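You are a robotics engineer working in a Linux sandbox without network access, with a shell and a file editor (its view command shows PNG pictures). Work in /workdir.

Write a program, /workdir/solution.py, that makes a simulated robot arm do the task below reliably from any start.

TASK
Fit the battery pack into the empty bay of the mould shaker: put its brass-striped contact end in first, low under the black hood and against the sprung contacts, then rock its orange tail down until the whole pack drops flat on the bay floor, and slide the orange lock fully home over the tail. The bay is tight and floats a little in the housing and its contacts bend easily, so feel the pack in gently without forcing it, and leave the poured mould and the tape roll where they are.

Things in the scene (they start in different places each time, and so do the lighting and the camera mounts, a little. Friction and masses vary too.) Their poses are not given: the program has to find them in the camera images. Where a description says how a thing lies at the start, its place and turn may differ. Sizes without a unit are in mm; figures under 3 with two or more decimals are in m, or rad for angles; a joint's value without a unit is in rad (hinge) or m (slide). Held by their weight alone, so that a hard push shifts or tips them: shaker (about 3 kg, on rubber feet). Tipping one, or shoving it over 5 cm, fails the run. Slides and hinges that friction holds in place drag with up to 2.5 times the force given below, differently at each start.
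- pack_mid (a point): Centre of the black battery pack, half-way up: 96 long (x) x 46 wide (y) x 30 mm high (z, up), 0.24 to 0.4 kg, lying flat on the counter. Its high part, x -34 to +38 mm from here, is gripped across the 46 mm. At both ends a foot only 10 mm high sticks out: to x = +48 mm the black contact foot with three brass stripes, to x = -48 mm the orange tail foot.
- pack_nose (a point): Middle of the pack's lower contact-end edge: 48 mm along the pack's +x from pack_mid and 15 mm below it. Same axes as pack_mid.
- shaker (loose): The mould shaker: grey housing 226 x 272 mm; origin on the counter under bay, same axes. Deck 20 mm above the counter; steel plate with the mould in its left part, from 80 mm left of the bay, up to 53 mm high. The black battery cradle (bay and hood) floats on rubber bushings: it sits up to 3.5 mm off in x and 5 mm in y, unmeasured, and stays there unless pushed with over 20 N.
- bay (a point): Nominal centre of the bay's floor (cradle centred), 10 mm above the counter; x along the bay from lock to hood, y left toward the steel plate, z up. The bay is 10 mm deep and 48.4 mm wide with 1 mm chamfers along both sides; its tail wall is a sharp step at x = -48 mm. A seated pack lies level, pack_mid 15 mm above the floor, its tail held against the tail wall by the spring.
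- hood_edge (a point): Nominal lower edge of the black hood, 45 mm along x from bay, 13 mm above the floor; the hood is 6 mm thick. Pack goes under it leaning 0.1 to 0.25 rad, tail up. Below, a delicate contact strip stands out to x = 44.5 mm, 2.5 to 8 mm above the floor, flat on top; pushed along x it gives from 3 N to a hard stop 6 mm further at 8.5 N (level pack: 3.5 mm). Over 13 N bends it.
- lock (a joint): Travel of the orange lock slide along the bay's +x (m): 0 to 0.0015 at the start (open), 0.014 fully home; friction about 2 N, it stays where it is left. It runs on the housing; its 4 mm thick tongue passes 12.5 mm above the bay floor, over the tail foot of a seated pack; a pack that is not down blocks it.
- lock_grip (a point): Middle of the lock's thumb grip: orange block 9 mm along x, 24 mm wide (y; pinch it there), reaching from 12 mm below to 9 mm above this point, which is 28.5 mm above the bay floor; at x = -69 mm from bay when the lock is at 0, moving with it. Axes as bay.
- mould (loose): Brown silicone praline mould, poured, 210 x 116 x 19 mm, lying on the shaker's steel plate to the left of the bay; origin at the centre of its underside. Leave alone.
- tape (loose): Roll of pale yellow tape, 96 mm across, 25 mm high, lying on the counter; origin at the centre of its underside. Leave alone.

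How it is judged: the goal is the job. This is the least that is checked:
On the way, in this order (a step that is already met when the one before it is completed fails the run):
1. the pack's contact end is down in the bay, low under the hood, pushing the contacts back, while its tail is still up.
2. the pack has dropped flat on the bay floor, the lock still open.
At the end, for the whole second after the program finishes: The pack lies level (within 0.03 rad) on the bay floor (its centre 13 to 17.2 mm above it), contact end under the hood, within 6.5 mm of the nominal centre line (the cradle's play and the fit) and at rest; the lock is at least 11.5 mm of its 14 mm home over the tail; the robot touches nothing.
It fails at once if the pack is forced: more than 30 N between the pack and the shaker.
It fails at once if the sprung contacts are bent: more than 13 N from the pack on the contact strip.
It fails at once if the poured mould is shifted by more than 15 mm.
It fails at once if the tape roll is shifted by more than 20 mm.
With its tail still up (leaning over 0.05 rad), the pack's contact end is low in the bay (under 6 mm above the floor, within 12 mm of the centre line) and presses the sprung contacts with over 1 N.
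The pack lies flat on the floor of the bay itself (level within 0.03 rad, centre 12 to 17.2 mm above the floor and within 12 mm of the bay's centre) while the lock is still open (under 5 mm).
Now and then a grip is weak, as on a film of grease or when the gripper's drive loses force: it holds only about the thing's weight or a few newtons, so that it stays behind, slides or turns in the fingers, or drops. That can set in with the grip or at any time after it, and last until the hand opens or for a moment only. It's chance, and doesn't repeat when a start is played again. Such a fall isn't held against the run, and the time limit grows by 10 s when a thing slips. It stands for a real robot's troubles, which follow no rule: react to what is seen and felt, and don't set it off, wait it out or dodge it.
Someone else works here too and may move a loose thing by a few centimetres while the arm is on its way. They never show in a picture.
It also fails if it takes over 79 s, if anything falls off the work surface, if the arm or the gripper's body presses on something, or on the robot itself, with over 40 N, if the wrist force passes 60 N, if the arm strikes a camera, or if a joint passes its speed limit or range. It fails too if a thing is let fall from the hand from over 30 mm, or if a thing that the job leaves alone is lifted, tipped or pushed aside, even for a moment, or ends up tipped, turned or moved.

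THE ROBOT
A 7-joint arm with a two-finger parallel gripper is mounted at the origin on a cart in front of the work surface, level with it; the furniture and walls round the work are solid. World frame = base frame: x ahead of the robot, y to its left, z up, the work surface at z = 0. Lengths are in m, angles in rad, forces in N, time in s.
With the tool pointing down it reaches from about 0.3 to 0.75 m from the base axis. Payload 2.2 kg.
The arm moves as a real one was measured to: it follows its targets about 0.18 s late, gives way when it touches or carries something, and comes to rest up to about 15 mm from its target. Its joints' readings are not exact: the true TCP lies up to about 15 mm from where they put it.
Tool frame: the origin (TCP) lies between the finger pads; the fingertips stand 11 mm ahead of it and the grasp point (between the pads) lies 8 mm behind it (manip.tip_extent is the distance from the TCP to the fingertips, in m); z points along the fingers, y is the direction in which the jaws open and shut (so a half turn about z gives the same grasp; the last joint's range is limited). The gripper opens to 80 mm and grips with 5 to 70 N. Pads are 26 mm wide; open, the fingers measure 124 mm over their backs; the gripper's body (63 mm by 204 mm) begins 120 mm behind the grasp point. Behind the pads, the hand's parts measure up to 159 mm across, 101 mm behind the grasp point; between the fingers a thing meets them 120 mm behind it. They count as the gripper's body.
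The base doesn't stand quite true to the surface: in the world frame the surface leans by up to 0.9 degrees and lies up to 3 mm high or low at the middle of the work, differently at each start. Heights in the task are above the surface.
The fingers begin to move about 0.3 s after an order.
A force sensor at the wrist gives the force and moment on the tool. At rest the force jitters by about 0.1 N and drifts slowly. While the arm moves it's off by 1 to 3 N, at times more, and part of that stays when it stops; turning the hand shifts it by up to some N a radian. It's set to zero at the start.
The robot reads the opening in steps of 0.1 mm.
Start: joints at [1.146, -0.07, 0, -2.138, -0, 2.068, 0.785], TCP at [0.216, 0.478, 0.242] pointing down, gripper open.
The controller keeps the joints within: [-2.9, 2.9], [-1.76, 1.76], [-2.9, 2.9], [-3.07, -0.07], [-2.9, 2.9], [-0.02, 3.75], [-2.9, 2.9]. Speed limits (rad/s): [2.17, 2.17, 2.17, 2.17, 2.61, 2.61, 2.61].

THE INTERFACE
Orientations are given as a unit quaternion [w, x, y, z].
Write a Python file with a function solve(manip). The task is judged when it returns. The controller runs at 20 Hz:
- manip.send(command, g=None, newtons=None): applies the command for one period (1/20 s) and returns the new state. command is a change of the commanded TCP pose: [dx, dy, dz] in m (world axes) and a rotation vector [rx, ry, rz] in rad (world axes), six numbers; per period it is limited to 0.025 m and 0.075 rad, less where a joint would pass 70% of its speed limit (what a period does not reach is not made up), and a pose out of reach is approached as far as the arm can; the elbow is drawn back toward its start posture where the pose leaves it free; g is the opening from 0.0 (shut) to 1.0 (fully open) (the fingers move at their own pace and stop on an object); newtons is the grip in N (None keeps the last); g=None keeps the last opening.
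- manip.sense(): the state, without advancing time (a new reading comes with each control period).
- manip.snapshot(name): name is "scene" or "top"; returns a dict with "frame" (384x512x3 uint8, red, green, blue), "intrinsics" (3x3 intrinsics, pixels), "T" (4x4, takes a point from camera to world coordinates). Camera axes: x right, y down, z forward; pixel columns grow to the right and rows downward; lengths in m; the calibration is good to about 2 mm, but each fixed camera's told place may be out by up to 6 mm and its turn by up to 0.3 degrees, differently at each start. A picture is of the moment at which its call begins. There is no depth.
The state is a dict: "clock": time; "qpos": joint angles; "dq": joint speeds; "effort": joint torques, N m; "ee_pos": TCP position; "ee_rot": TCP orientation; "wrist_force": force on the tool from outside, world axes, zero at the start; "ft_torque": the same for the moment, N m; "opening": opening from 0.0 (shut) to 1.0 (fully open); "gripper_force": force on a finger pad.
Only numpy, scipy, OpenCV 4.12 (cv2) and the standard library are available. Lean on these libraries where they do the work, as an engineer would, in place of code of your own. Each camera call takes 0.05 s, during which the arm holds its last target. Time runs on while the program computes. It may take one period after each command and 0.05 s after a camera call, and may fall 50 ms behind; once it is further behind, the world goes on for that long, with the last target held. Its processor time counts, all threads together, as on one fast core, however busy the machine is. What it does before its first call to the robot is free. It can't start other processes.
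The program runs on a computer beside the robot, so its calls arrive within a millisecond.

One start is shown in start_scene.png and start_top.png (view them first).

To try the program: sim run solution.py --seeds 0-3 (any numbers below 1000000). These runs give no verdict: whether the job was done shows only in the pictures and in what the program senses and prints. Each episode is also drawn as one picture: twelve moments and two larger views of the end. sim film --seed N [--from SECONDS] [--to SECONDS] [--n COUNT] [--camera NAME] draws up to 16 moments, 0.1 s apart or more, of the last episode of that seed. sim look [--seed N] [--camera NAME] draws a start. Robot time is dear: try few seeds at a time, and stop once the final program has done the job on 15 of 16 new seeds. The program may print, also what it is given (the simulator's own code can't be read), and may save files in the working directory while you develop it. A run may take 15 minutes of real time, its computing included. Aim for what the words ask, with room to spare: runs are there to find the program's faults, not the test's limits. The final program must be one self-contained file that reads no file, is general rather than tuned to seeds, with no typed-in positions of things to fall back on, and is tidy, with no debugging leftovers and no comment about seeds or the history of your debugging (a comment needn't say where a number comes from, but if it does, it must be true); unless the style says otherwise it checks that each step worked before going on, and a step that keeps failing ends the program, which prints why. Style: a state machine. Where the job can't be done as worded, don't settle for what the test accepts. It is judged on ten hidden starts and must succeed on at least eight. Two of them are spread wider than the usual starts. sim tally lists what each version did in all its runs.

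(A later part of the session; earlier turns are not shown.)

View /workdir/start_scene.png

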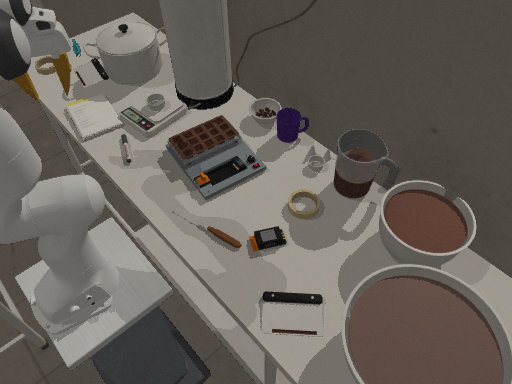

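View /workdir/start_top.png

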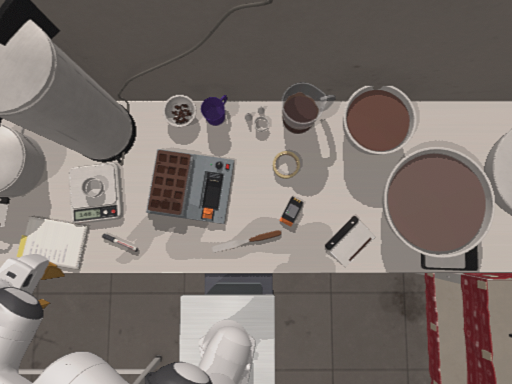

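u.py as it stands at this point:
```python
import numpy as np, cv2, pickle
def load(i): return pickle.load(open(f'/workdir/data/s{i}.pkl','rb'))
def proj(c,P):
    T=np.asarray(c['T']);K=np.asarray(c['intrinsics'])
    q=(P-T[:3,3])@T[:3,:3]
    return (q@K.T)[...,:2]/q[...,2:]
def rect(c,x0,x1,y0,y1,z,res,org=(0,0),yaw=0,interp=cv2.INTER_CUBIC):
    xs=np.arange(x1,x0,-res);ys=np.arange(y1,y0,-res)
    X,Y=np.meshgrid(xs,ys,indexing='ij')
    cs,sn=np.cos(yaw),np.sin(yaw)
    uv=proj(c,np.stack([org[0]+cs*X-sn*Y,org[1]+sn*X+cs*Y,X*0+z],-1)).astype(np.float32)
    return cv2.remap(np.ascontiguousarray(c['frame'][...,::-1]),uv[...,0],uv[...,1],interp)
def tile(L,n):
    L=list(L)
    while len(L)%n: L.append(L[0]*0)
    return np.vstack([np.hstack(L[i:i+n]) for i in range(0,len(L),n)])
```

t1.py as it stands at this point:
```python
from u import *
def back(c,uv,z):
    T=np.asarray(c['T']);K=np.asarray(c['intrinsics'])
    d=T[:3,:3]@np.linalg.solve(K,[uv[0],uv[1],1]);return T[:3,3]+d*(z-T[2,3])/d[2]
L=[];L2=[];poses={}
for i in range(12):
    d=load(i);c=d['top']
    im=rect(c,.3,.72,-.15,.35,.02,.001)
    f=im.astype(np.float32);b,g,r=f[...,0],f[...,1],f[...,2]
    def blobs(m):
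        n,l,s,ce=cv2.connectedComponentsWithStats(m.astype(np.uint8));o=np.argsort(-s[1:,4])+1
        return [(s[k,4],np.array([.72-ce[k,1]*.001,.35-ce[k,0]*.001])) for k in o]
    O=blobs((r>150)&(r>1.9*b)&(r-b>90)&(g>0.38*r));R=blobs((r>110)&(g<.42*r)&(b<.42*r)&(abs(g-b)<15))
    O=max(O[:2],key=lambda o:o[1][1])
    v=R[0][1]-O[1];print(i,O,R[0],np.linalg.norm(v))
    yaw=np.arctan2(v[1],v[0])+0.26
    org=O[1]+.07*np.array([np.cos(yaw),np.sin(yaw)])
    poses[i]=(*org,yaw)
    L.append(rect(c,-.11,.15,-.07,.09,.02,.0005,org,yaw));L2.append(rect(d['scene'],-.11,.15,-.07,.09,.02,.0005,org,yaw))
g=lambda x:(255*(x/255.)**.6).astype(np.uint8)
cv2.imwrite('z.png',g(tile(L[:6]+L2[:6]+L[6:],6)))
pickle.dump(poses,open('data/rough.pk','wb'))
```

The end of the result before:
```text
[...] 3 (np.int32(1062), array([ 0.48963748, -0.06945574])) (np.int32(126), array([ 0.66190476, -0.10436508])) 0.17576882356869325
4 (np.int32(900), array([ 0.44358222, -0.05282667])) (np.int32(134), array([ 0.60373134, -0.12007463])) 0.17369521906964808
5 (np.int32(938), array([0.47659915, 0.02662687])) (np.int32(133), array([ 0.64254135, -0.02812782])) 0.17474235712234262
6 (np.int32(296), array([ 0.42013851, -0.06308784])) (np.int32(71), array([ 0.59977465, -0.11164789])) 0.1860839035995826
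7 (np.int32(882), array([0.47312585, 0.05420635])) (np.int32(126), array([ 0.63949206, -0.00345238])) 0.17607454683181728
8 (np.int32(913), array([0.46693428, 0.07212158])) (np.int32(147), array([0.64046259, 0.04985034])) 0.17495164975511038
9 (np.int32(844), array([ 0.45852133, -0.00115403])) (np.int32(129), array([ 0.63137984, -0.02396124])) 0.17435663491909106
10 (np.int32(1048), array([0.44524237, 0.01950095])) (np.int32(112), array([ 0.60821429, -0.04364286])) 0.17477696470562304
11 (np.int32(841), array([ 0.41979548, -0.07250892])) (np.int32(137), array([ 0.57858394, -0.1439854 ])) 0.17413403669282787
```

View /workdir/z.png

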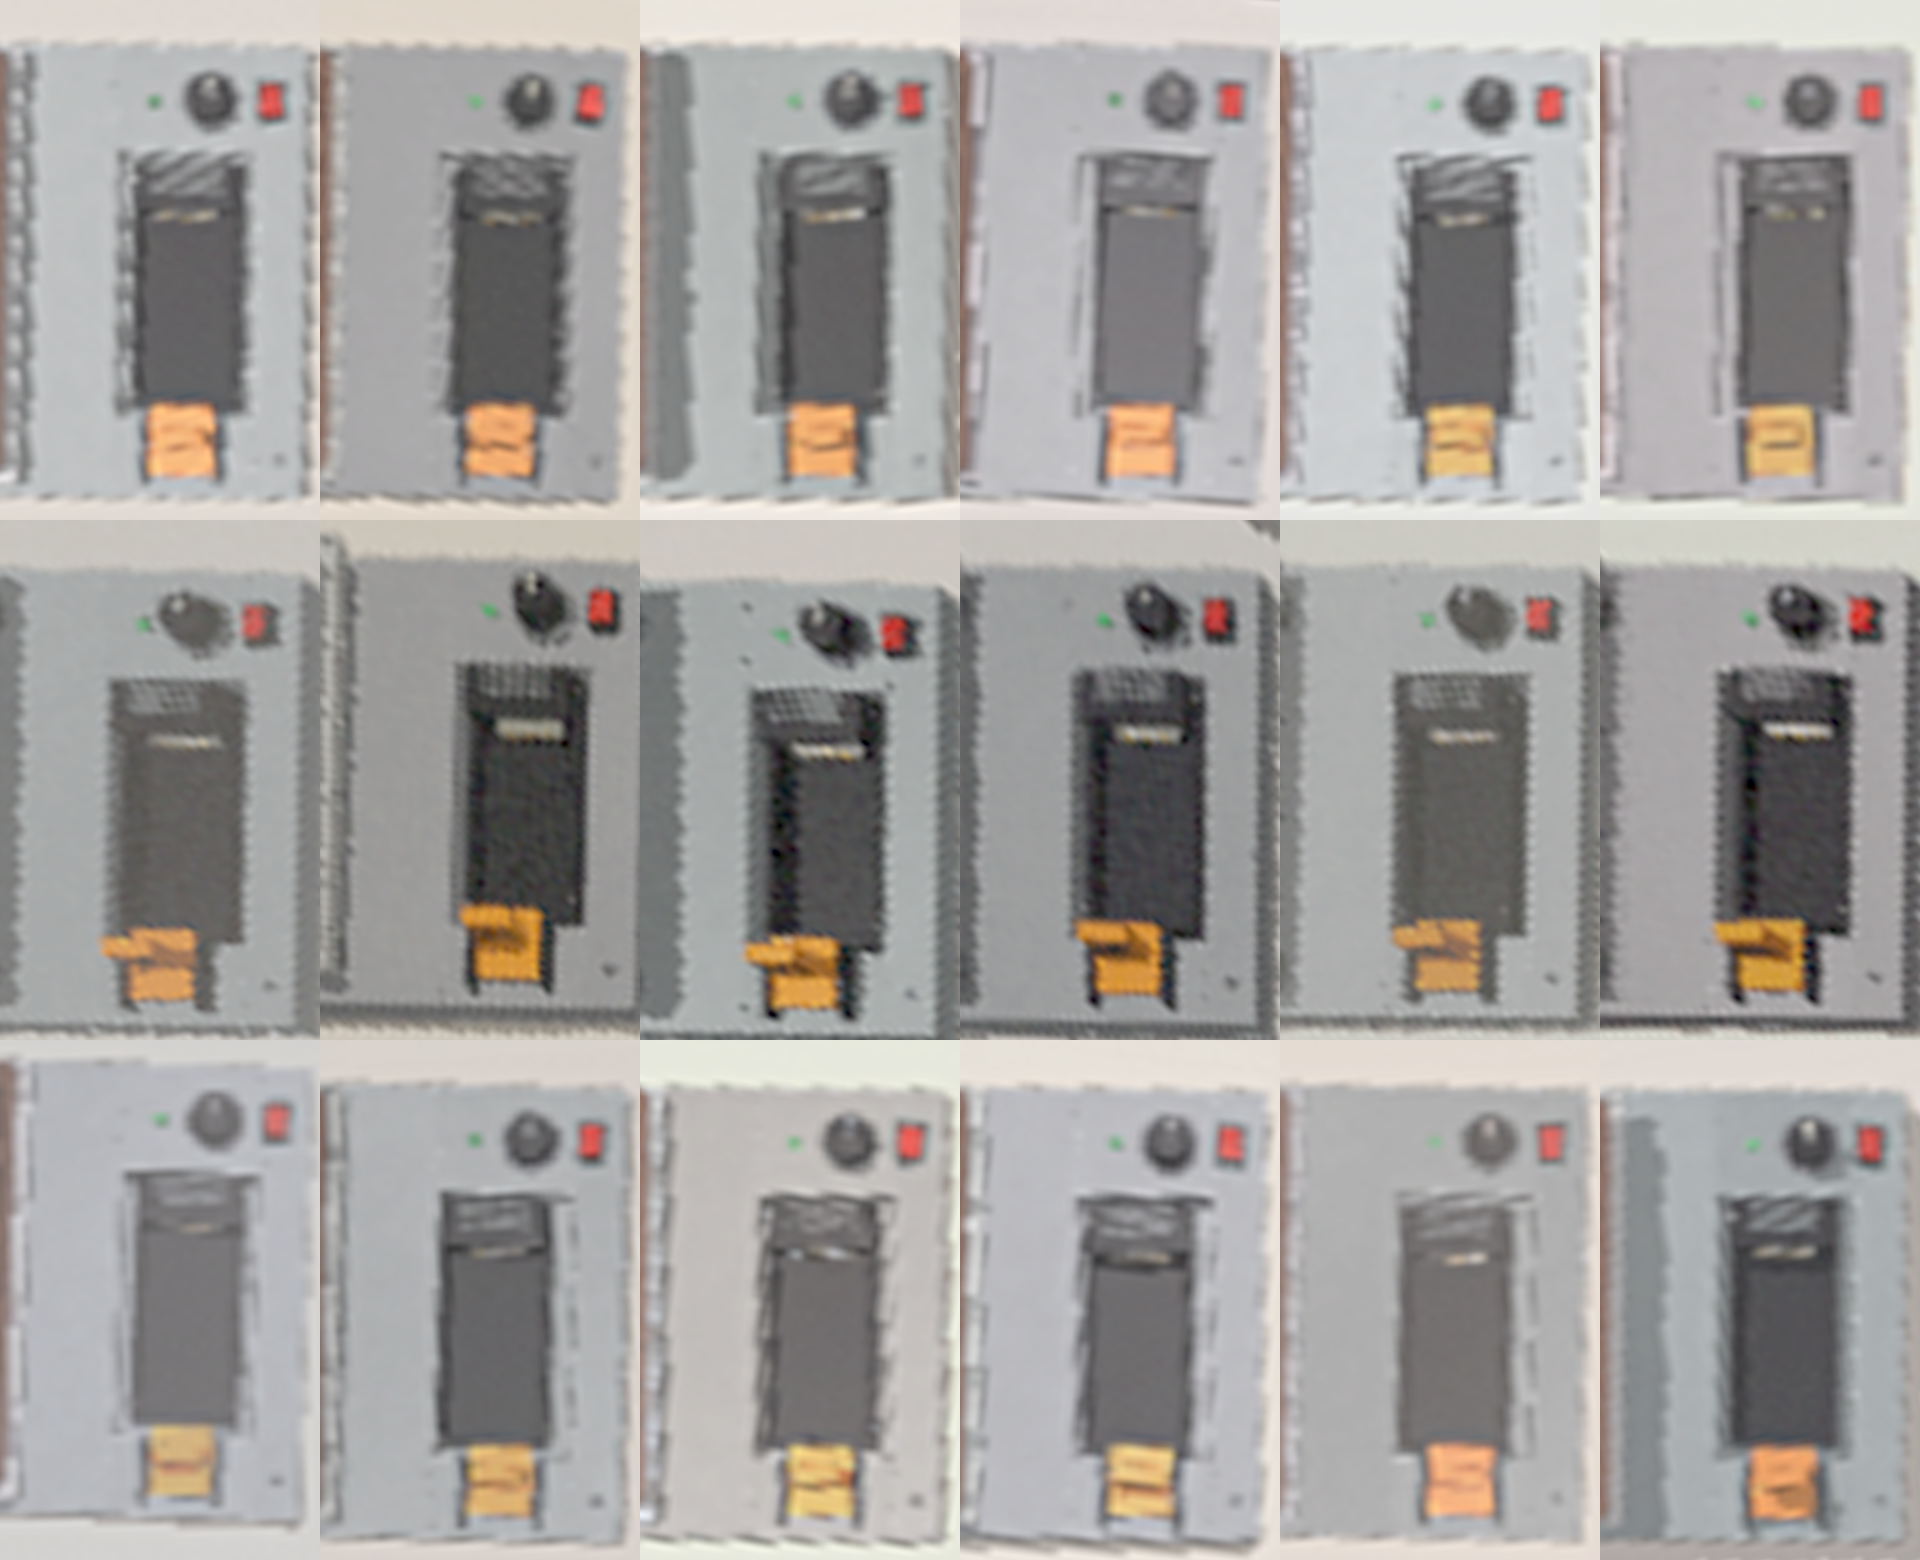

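```bash
cd /workdir; cat > probe.py <<'E'
import numpy as np, cv2, pickle
from scipy.spatial.transform import Rotation as Rot
exec(open('/workdir/u.py').read())
def solve(m):
    log=[];snaps=[]
    s=m.sense()
    q2R=lambda q:Rot.from_quat(np.roll(q,-1))
    st=dict(p=s['ee_pos'].copy(),R=q2R(s['ee_rot']),s=s,tag='')
    def step(p,R,g=None,n=None):
        s=m.send(np.r_[p-st['p'],(R*st['R'].inv()).as_rotvec()],g,n)
        st.update(p=p.copy(),R=R,s=s);log.append(dict(s,cp=p.copy(),cR=R.as_rotvec(),tag=st['tag']))
    def move(p,R,T,hold=0,tag=None):
        if tag: st['tag']=tag
        p0,R0=st['p'].copy(),st['R'];w=(R*R0.inv()).as_rotvec();N=int(T*20)
        for k in range(1,N+1):
            a=k/N;a=a*a*(3-2*a);step(p0+a*(np.array(p)-p0),Rot.from_rotvec(a*w)*R0)
        wait(hold)
    def wait(T,g=None,n=None):
        for k in range(int(T*20)): step(st['p'],st['R'],g,n)
    def settle(p,R,T):
        for k in range(int(T*20)):
            s=st['s'];step(st['p']+.12*(p-s['ee_pos']),Rot.from_rotvec(.12*(R*q2R(s['ee_rot']).inv()).as_rotvec())*st['R'])
    def snap(t): snaps.append(dict(tag=t,s=m.sense(),top=m.snapshot('top'),scene=m.snapshot('scene')))
    def touch(d,v,F):
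        f0=st['s']['wrist_force'].copy();d=np.array(d,float)
        for k in range(200):
            step(st['p']+d*v/20,st['R'])
            if -(st['s']['wrist_force']-f0)@d>F: break
    tool=lambda yaw,th=0:Rot.from_euler('ZYX',[yaw,th,np.pi])
    snap('start');c=snaps[0]['top']
    im=rect(c,.3,.72,-.42,.35,.015,.001).astype(np.float32);b,g,r=im[...,0],im[...,1],im[...,2]
    def blobs(mk):
        n,l,s,ce=cv2.connectedComponentsWithStats(mk.astype(np.uint8));o=np.argsort(-s[1:,4])+1
        return [np.array([.72-ce[k,1]*.001,.35-ce[k,0]*.001]) for k in o]
    O=sorted(blobs((r>150)&(r>1.9*b)&(r-b>90)&(g>0.38*r))[:2],key=lambda o:o[1])
    Rd=blobs((r>110)&(g<.42*r)&(b<.42*r)&(abs(g-b)<15))[0]
    v=Rd-O[1];yaw=np.arctan2(v[1],v[0])+0.28;ex=np.array([np.cos(yaw),np.sin(yaw)]);org=O[1]+.07*ex
    P=np.argwhere(im.max(2)<90);P=np.c_[.72-P[:,0]*.001,.35-P[:,1]*.001];P=P[np.linalg.norm(P-O[0],axis=1)<.1]
    v=P.mean(0)-O[0];py=np.arctan2(v[1],v[0]);pc=O[0]+.041*v/np.linalg.norm(v)
    print(org,yaw,pc,py)
    R=tool(py)
    move([.45,.1,.2],tool(.4),2,0,'go');move([*pc,.09],R,2,1.5);snap('above')
    st['tag']='settle';settle(np.r_[pc,.06],R,2.5);snap('above2')
    for ax in range(3):
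        e=np.eye(3)[ax];p=st['p'].copy()
        move(p+.006*e,R if 0 else st['R'],1,.4,f'dead{ax}');move(p-.006*e,st['R'],1.5,.4);move(p,st['R'],.6,.2)
    st['tag']='down';settle(np.r_[pc,.035],R,1.5);touch([0,0,-1],.012,8);wait(1);snap('table')
    z=st['s']['ee_pos'][2];st['tag']='up';settle(np.r_[pc,z+.014],R,2);snap('pregrip')
    st['tag']='close';wait(1.5,0.,40);snap('grip')
    p=st['p'].copy();move(p+[0,0,.06],st['R'],1,1,'lift');snap('lift')
    R=tool(yaw,.2);move([*(org-.005*ex),z+.07],R,2,.3,'carry');settle(np.r_[org-.005*ex,z+.055],R,2);snap('hover')
    st['tag']='baydown';touch([0,0,-1],.008,6);wait(1);snap('baydown')
    ey=np.array([-ex[1],ex[0],0])
    st['tag']='left';touch(ey,.006,9);wait(.5);snap('left')
    st['tag']='right';touch(-ey,.006,18);wait(.5);snap('right')
    pickle.dump((log,snaps,org,yaw,pc,py),open('/workdir/data/probe.pk','wb'))
E
sim run probe.py --seeds 0; ls pics
```

```text
seed 0: ran (63.0 s)
  peaks (forces smoothed over 0.04 s; joint_speed as a share of its limit): {'wrist_N': 11.74, 'joint_speed': 0.23}
  printed:
    [0.49433518 0.0177916 ] -0.14669023936808262 [ 0.58994177 -0.17007906] -0.19453991996032752
seed 0 drawn, picture: /workdir/pics/film_13_0.png
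1 run
film_13_0.png
look_1.png
look_2.png
```

View /workdir/pics/film_13_0.png

```bash
cd /workdir; cat >> u.py <<'E'
from scipy.spatial.transform import Rotation as Rot
q2R=lambda q:Rot.from_quat(np.roll(q,-1))
def plot(t,panels,tags=None,fn='z.png',W=1800,H=210):
    out=[];cols=[(0,0,220),(0,150,0),(220,0,0),(0,0,0),(200,0,200),(0,170,200)]
    t=np.asarray(t)
    for name,Y in panels:
        Y=np.asarray(Y,float).reshape(len(t),-1);im=np.full((H,W,3),255,np.uint8)
        lo,hi=np.nanmin(Y),np.nanmax(Y);hi+=1e-9
        X=60+(t-t[0])/(t[-1]-t[0])*(W-70);fy=lambda y:H-8-(y-lo)/(hi-lo)*(H-24)
        st=10**np.floor(np.log10((hi-lo)/3));st*=[k for k in(1,2,5,10) if (hi-lo)/(st*k)<9][0]
        for y in np.arange(np.ceil(lo/st)*st,hi,st):
            cv2.line(im,(60,int(fy(y))),(W,int(fy(y))),(225,)*3);cv2.putText(im,f'{y:.4g}' if abs(y)>1e-9 else '0',(2,int(fy(y))+4),0,.4,(0,0,0))
        for s in range(int(t[0])+1,int(t[-1])+1):
            x=int(np.interp(s,t,X));cv2.line(im,(x,0),(x,H),(238,)*3);cv2.putText(im,str(s),(x,H-2),0,.3,(0,0,0))
        if tags:
            for k in range(1,len(t)):
                if tags[k]!=tags[k-1]: cv2.line(im,(int(X[k]),0),(int(X[k]),H),(160,)*3);cv2.putText(im,tags[k],(int(X[k])+2,24+k%3*10),0,.38,(90,90,90))
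        for j in range(Y.shape[1]): cv2.polylines(im,[np.c_[X,fy(Y[:,j])].astype(np.int32)],False,cols[j],1,cv2.LINE_AA)
        cv2.putText(im,name,(70,12),0,.5,(0,0,0));im[-1]=0;out.append(im)
    cv2.imwrite(fn,np.vstack(out))
E
cat > t2.py <<'E'
from u import *
log,snaps,org,yaw,pc,py=pickle.load(open('data/probe.pk','rb'))
log=log[70:]
A=lambda k:np.array([l[k] for l in log])
er=np.array([(Rot.from_rotvec(l['cR'])*q2R(l['ee_rot']).inv()).as_rotvec() for l in log])
p=A('ee_pos')
ref=np.where((p[:,1]<-.08)[:,None],np.r_[pc,.04],np.r_[org,.04])
plot(A('clock'),[('pos',np.clip(p-ref,-.03,.03)*1e3),('cmd',np.clip(A('cp')-ref,-.03,.03)*1e3),('cmd-pos',np.clip(A('cp')-p,-.02,.02)*1e3),('rot err',np.clip(er,-.05,.05)),('F',A('wrist_force')),('M',A('ft_torque')),('g',np.c_[A('opening')*80,A('gripper_force')])],list(A('tag')))
L=[]
for s in snaps[1:]:
    for n in('top','scene'):
        u,v=proj(s[n],s['s']['ee_pos']).astype(int)
        L.append(cv2.resize(s[n]['frame'][v-50:v+40,u-45:u+45,::-1],None,fx=4,fy=4,interpolation=cv2.INTER_CUBIC));cv2.putText(L[-1],s['tag'],(3,15),0,.6,(0,255,255))
cv2.imwrite('z2.png',tile(L,6))
E
python3 t2.py
```

View /workdir/z.png

View /workdir/z2.png

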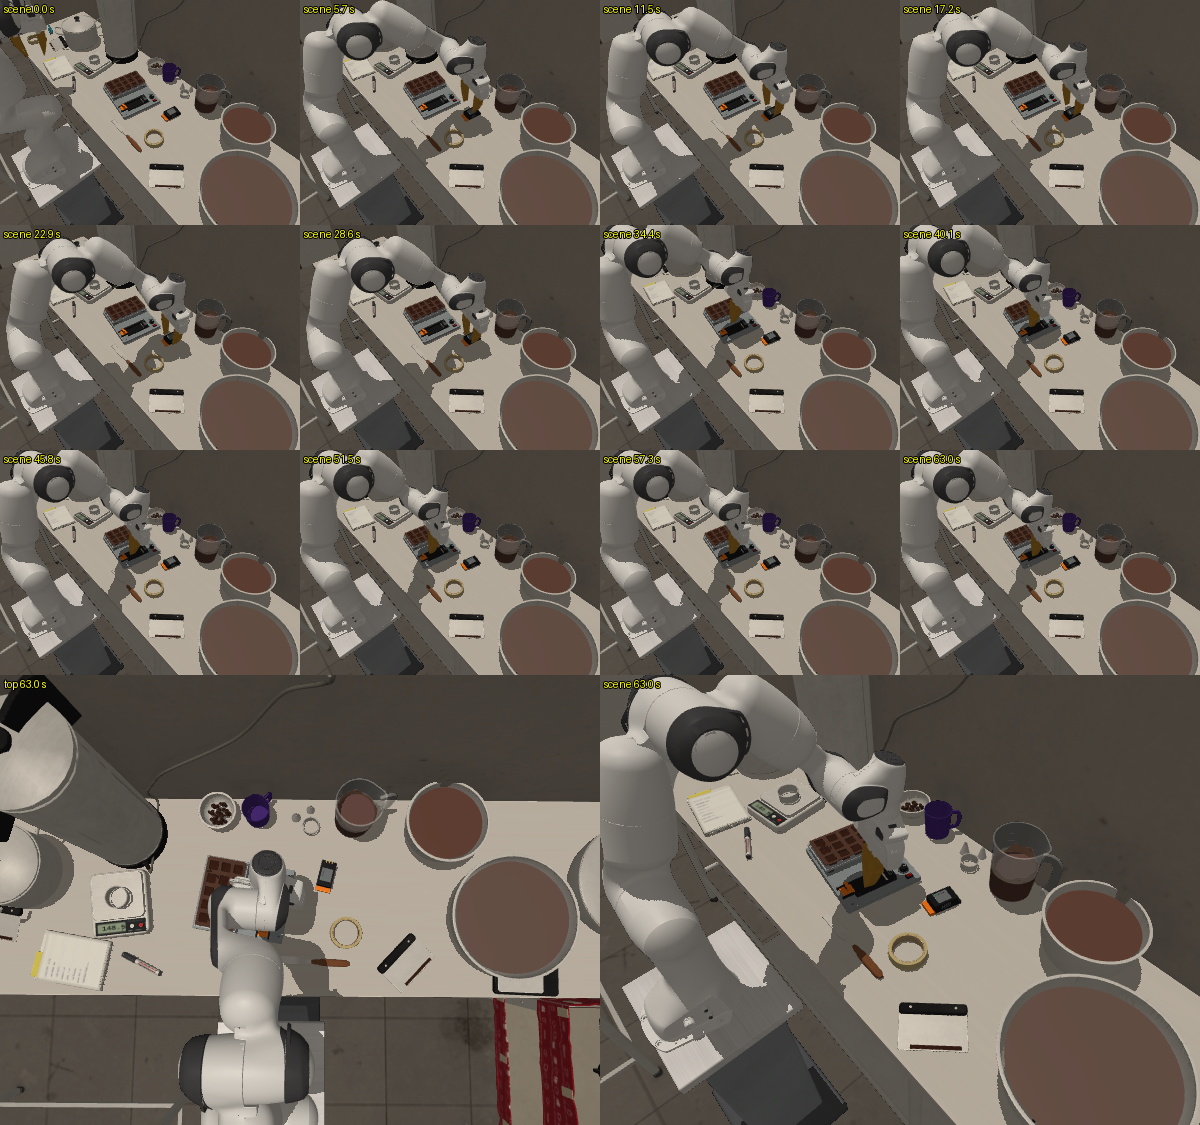

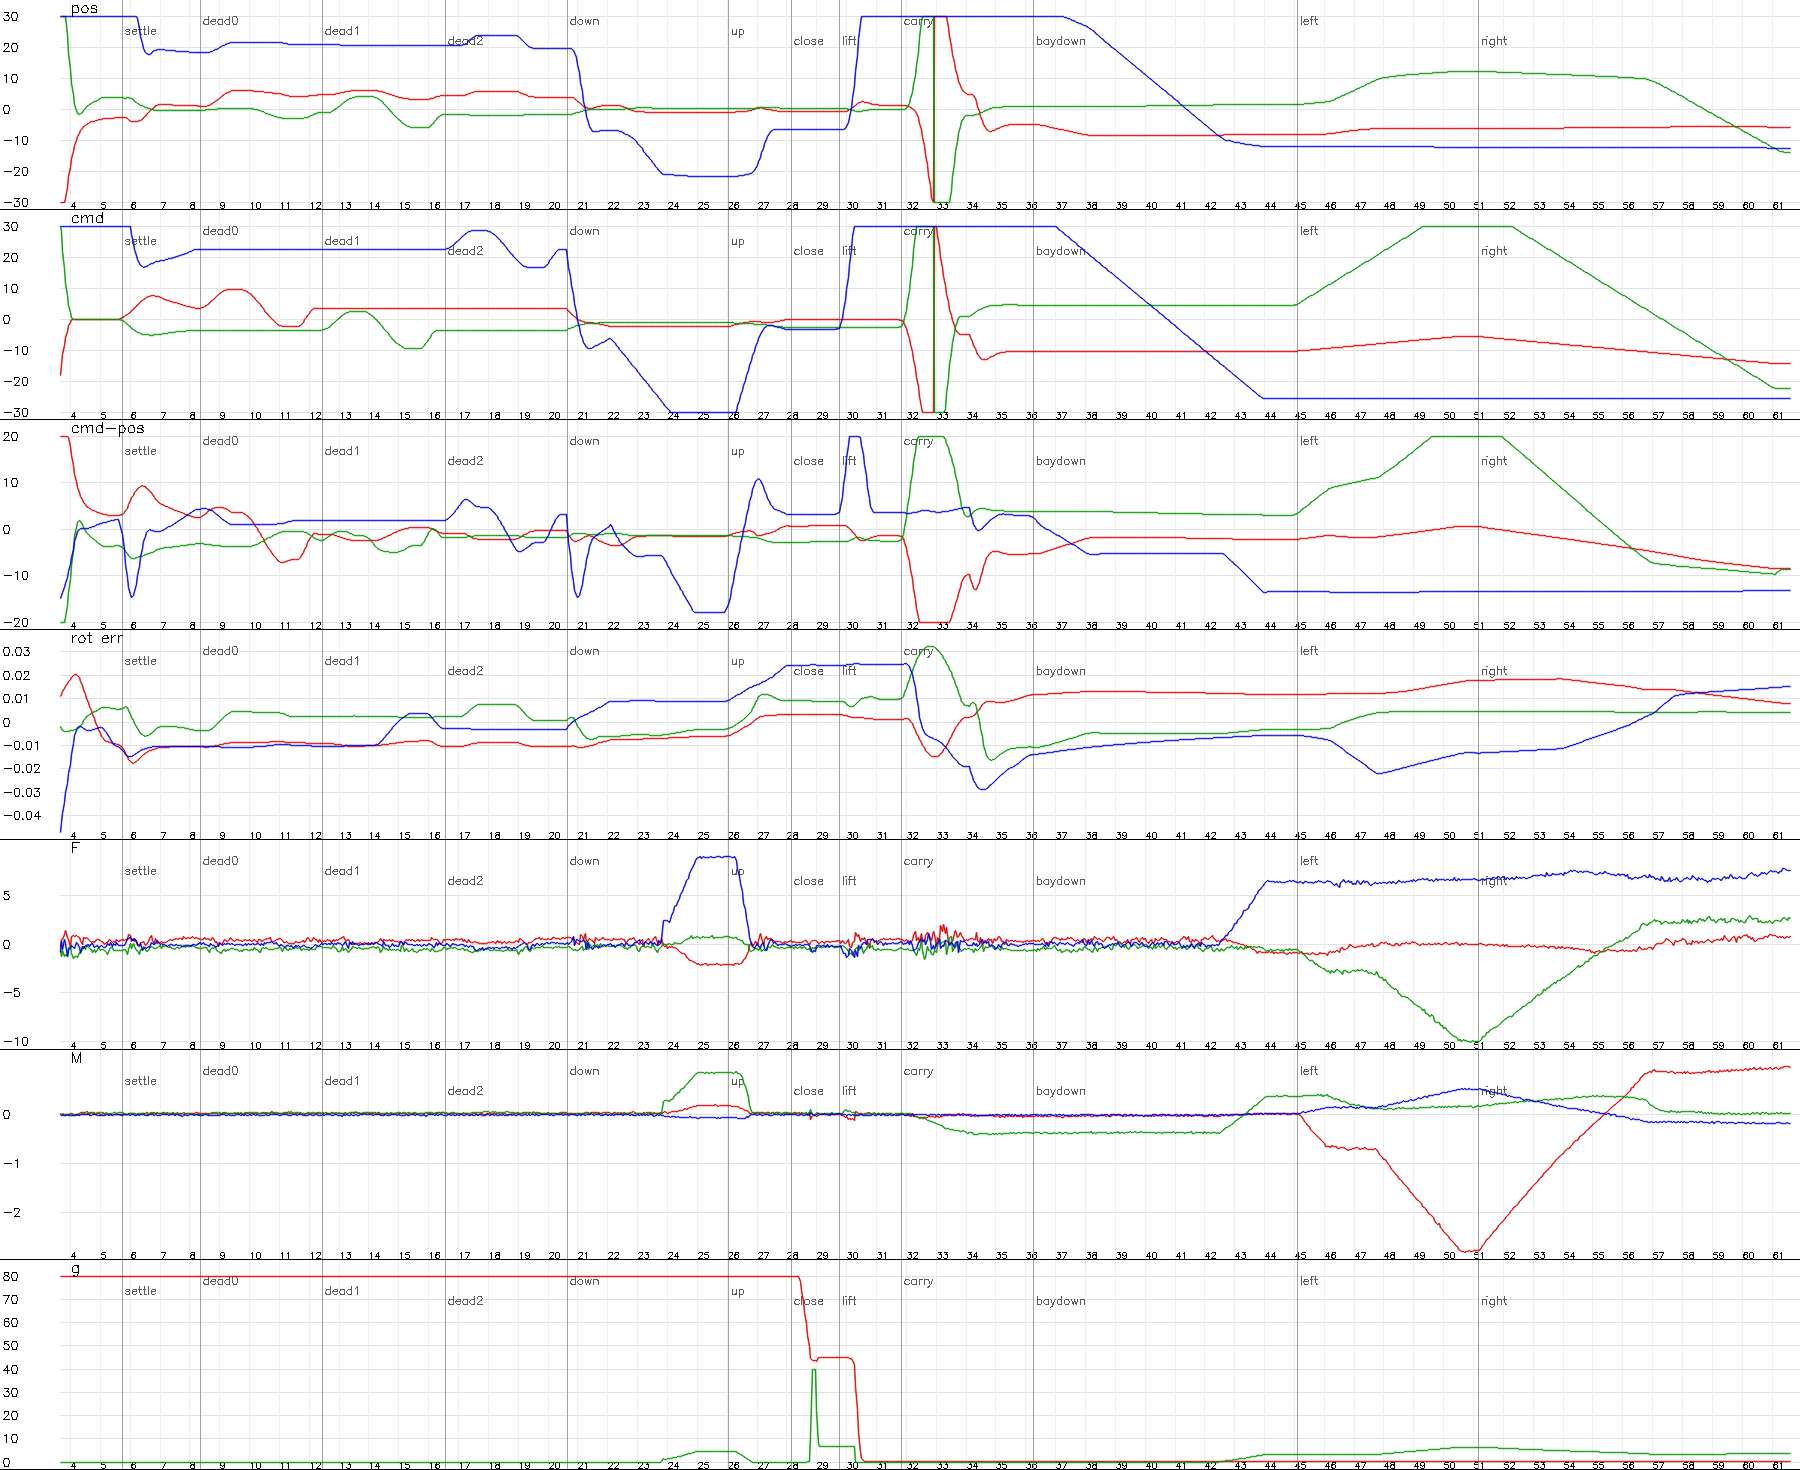

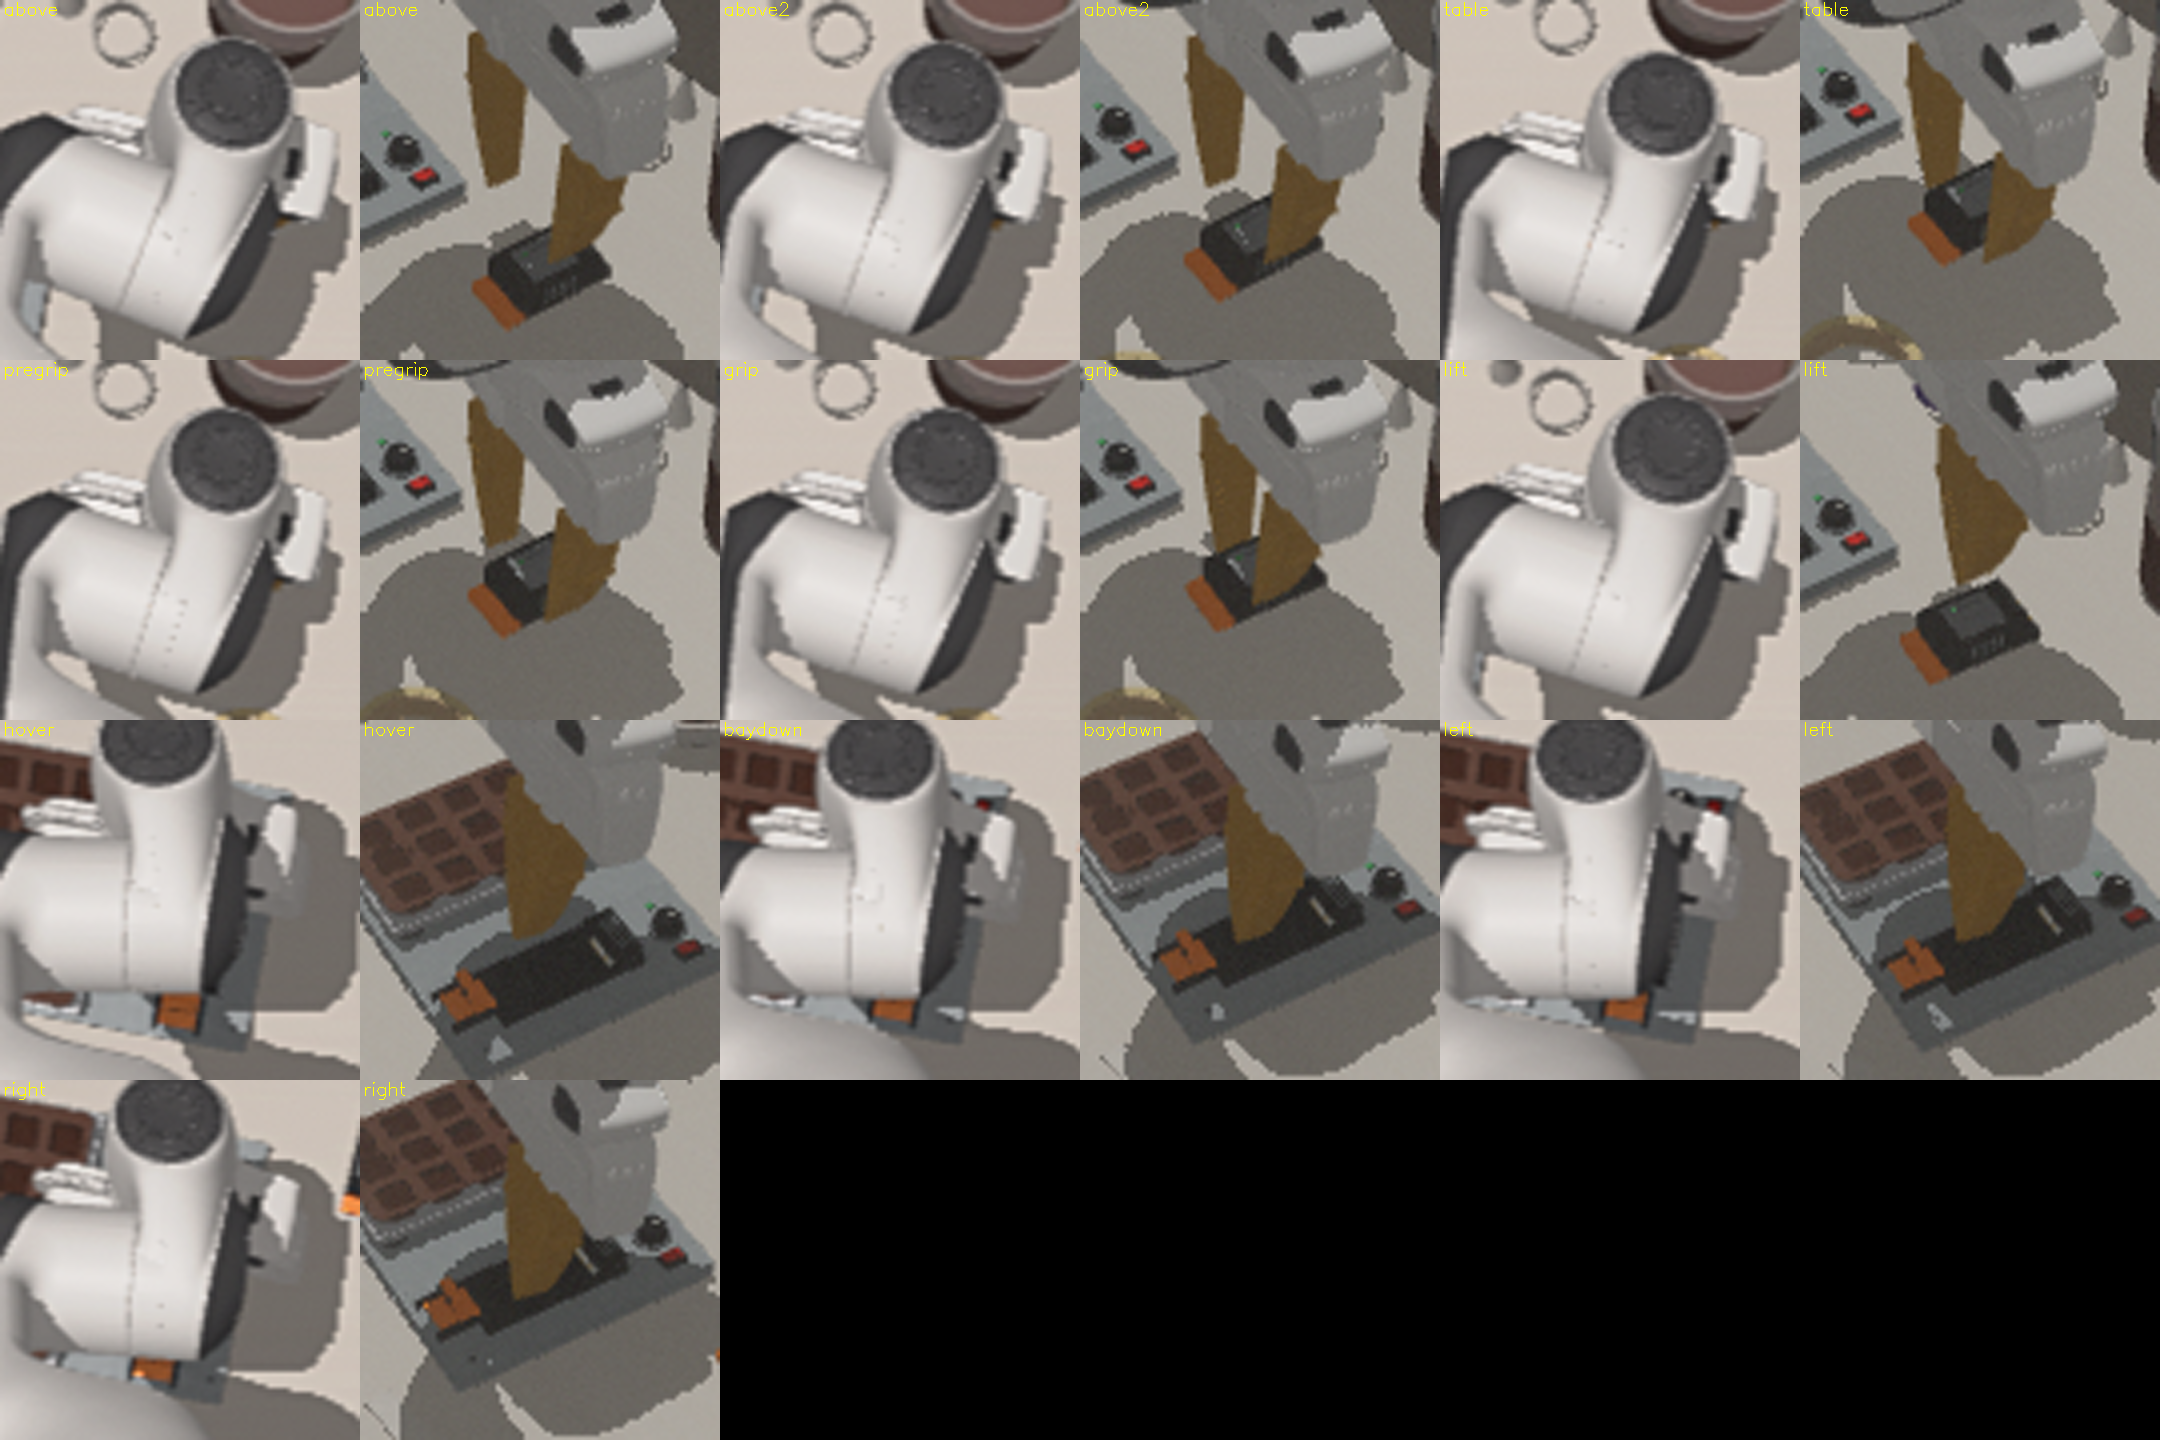

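```bash
cd /workdir; cat > t3.py <<'E'
from u import *
from scipy.optimize import minimize
poses=pickle.load(open('data/rough.pk','rb'))
D=[load(i) for i in range(12)]
# register the housing across starts (cradle and mould masked), then average
res=.001;box=(-.115,.15,-.085,.225)
def get(i,p,cam='top',res=res,z=.02): return rect(D[i][cam],*box,z,res,p[:2],p[2]).astype(np.float32)
def feat(im):
    g=cv2.GaussianBlur(np.log(im+10),(0,0),1.5);gx=cv2.Sobel(g,-1,1,0);gy=cv2.Sobel(g,-1,0,1);return np.minimum(np.sqrt((gx**2+gy**2).sum(2)),.8)
xs=np.arange(box[1],box[0],-res);ys=np.arange(box[3],box[2],-res);X,Y=np.meshgrid(xs,ys,indexing='ij')
mask=(Y<.06)&~((abs(Y)<.04)&(X>-.09)&(X<.082))
P={i:np.array(poses[i])+[0,0,.025] for i in range(12)};P[6][0]+=.008
for it in range(3):
    ref=np.mean([feat(get(i,P[i])) for i in P],0)
    for i in P:
        f=lambda d:-np.corrcoef(feat(get(i,P[i]+d*[.001,.001,.01]))[mask],ref[mask])[0,1]
        r=minimize(f,np.zeros(3),method='Nelder-Mead',options=dict(initial_simplex=np.r_[np.zeros((1,3)),np.eye(3)*1.5],xatol=.03));P[i]=P[i]+r.x*[.001,.001,.01]
pickle.dump(P,open('data/reg.pk','wb'))
r=.00025
av=np.mean([get(i,P[i],res=r) for i in P],0);av=(255*(av/255)**.7).astype(np.uint8)
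for x in range(-110,150,10):
    v=int((box[1]-x/1e3)/r);cv2.line(av,(0,v),(15,v),(0,0,255));cv2.line(av,(av.shape[1]-15,v),(av.shape[1],v),(0,0,255));cv2.putText(av,str(x),(av.shape[1]-50,v+4),0,.4,(0,0,255))
for y in range(-80,225,10):
    u=int((box[3]-y/1e3)/r);cv2.line(av,(u,0),(u,15),(0,0,255));cv2.putText(av,str(y),(u-10,28),0,.4,(0,0,255))
cv2.imwrite('z.png',av)
E
python3 t3.py
```

View /workdir/z.png

```bash
cd /workdir; cat > t4.py <<'E'
from u import *
log,snaps,org,yaw,pc,py=pickle.load(open('data/probe.pk','rb'))
L=[]
for s in [snaps[k] for k in (1,3,5,6,7,9)]:
    c=s['scene'];p=s['s']['ee_pos'];R=q2R(s['s']['ee_rot'])
    u,v=proj(c,p).astype(int);Z=9
    im=cv2.resize(c['frame'][v-45:v+25,u-32:u+32,::-1],None,fx=Z,fy=Z,interpolation=cv2.INTER_NEAREST);im=(255*(im/255)**.7).astype(np.uint8)
    h=s['s']['opening']*.04
    for sg in(-1,1):
        P=np.array([[-.013,sg*h,.011],[.013,sg*h,.011],[.013,sg*h,-.1],[-.013,sg*h,-.1]])
        uv=(proj(c,p+R.apply(P))-[u-32,v-45]+.5)*Z
        cv2.polylines(im,[uv.astype(np.int32)],True,(0,255,0))
    L.append(im)
cv2.imwrite('z2.png',tile(L,3))
E
python3 t4.py
```

View /workdir/z2.png

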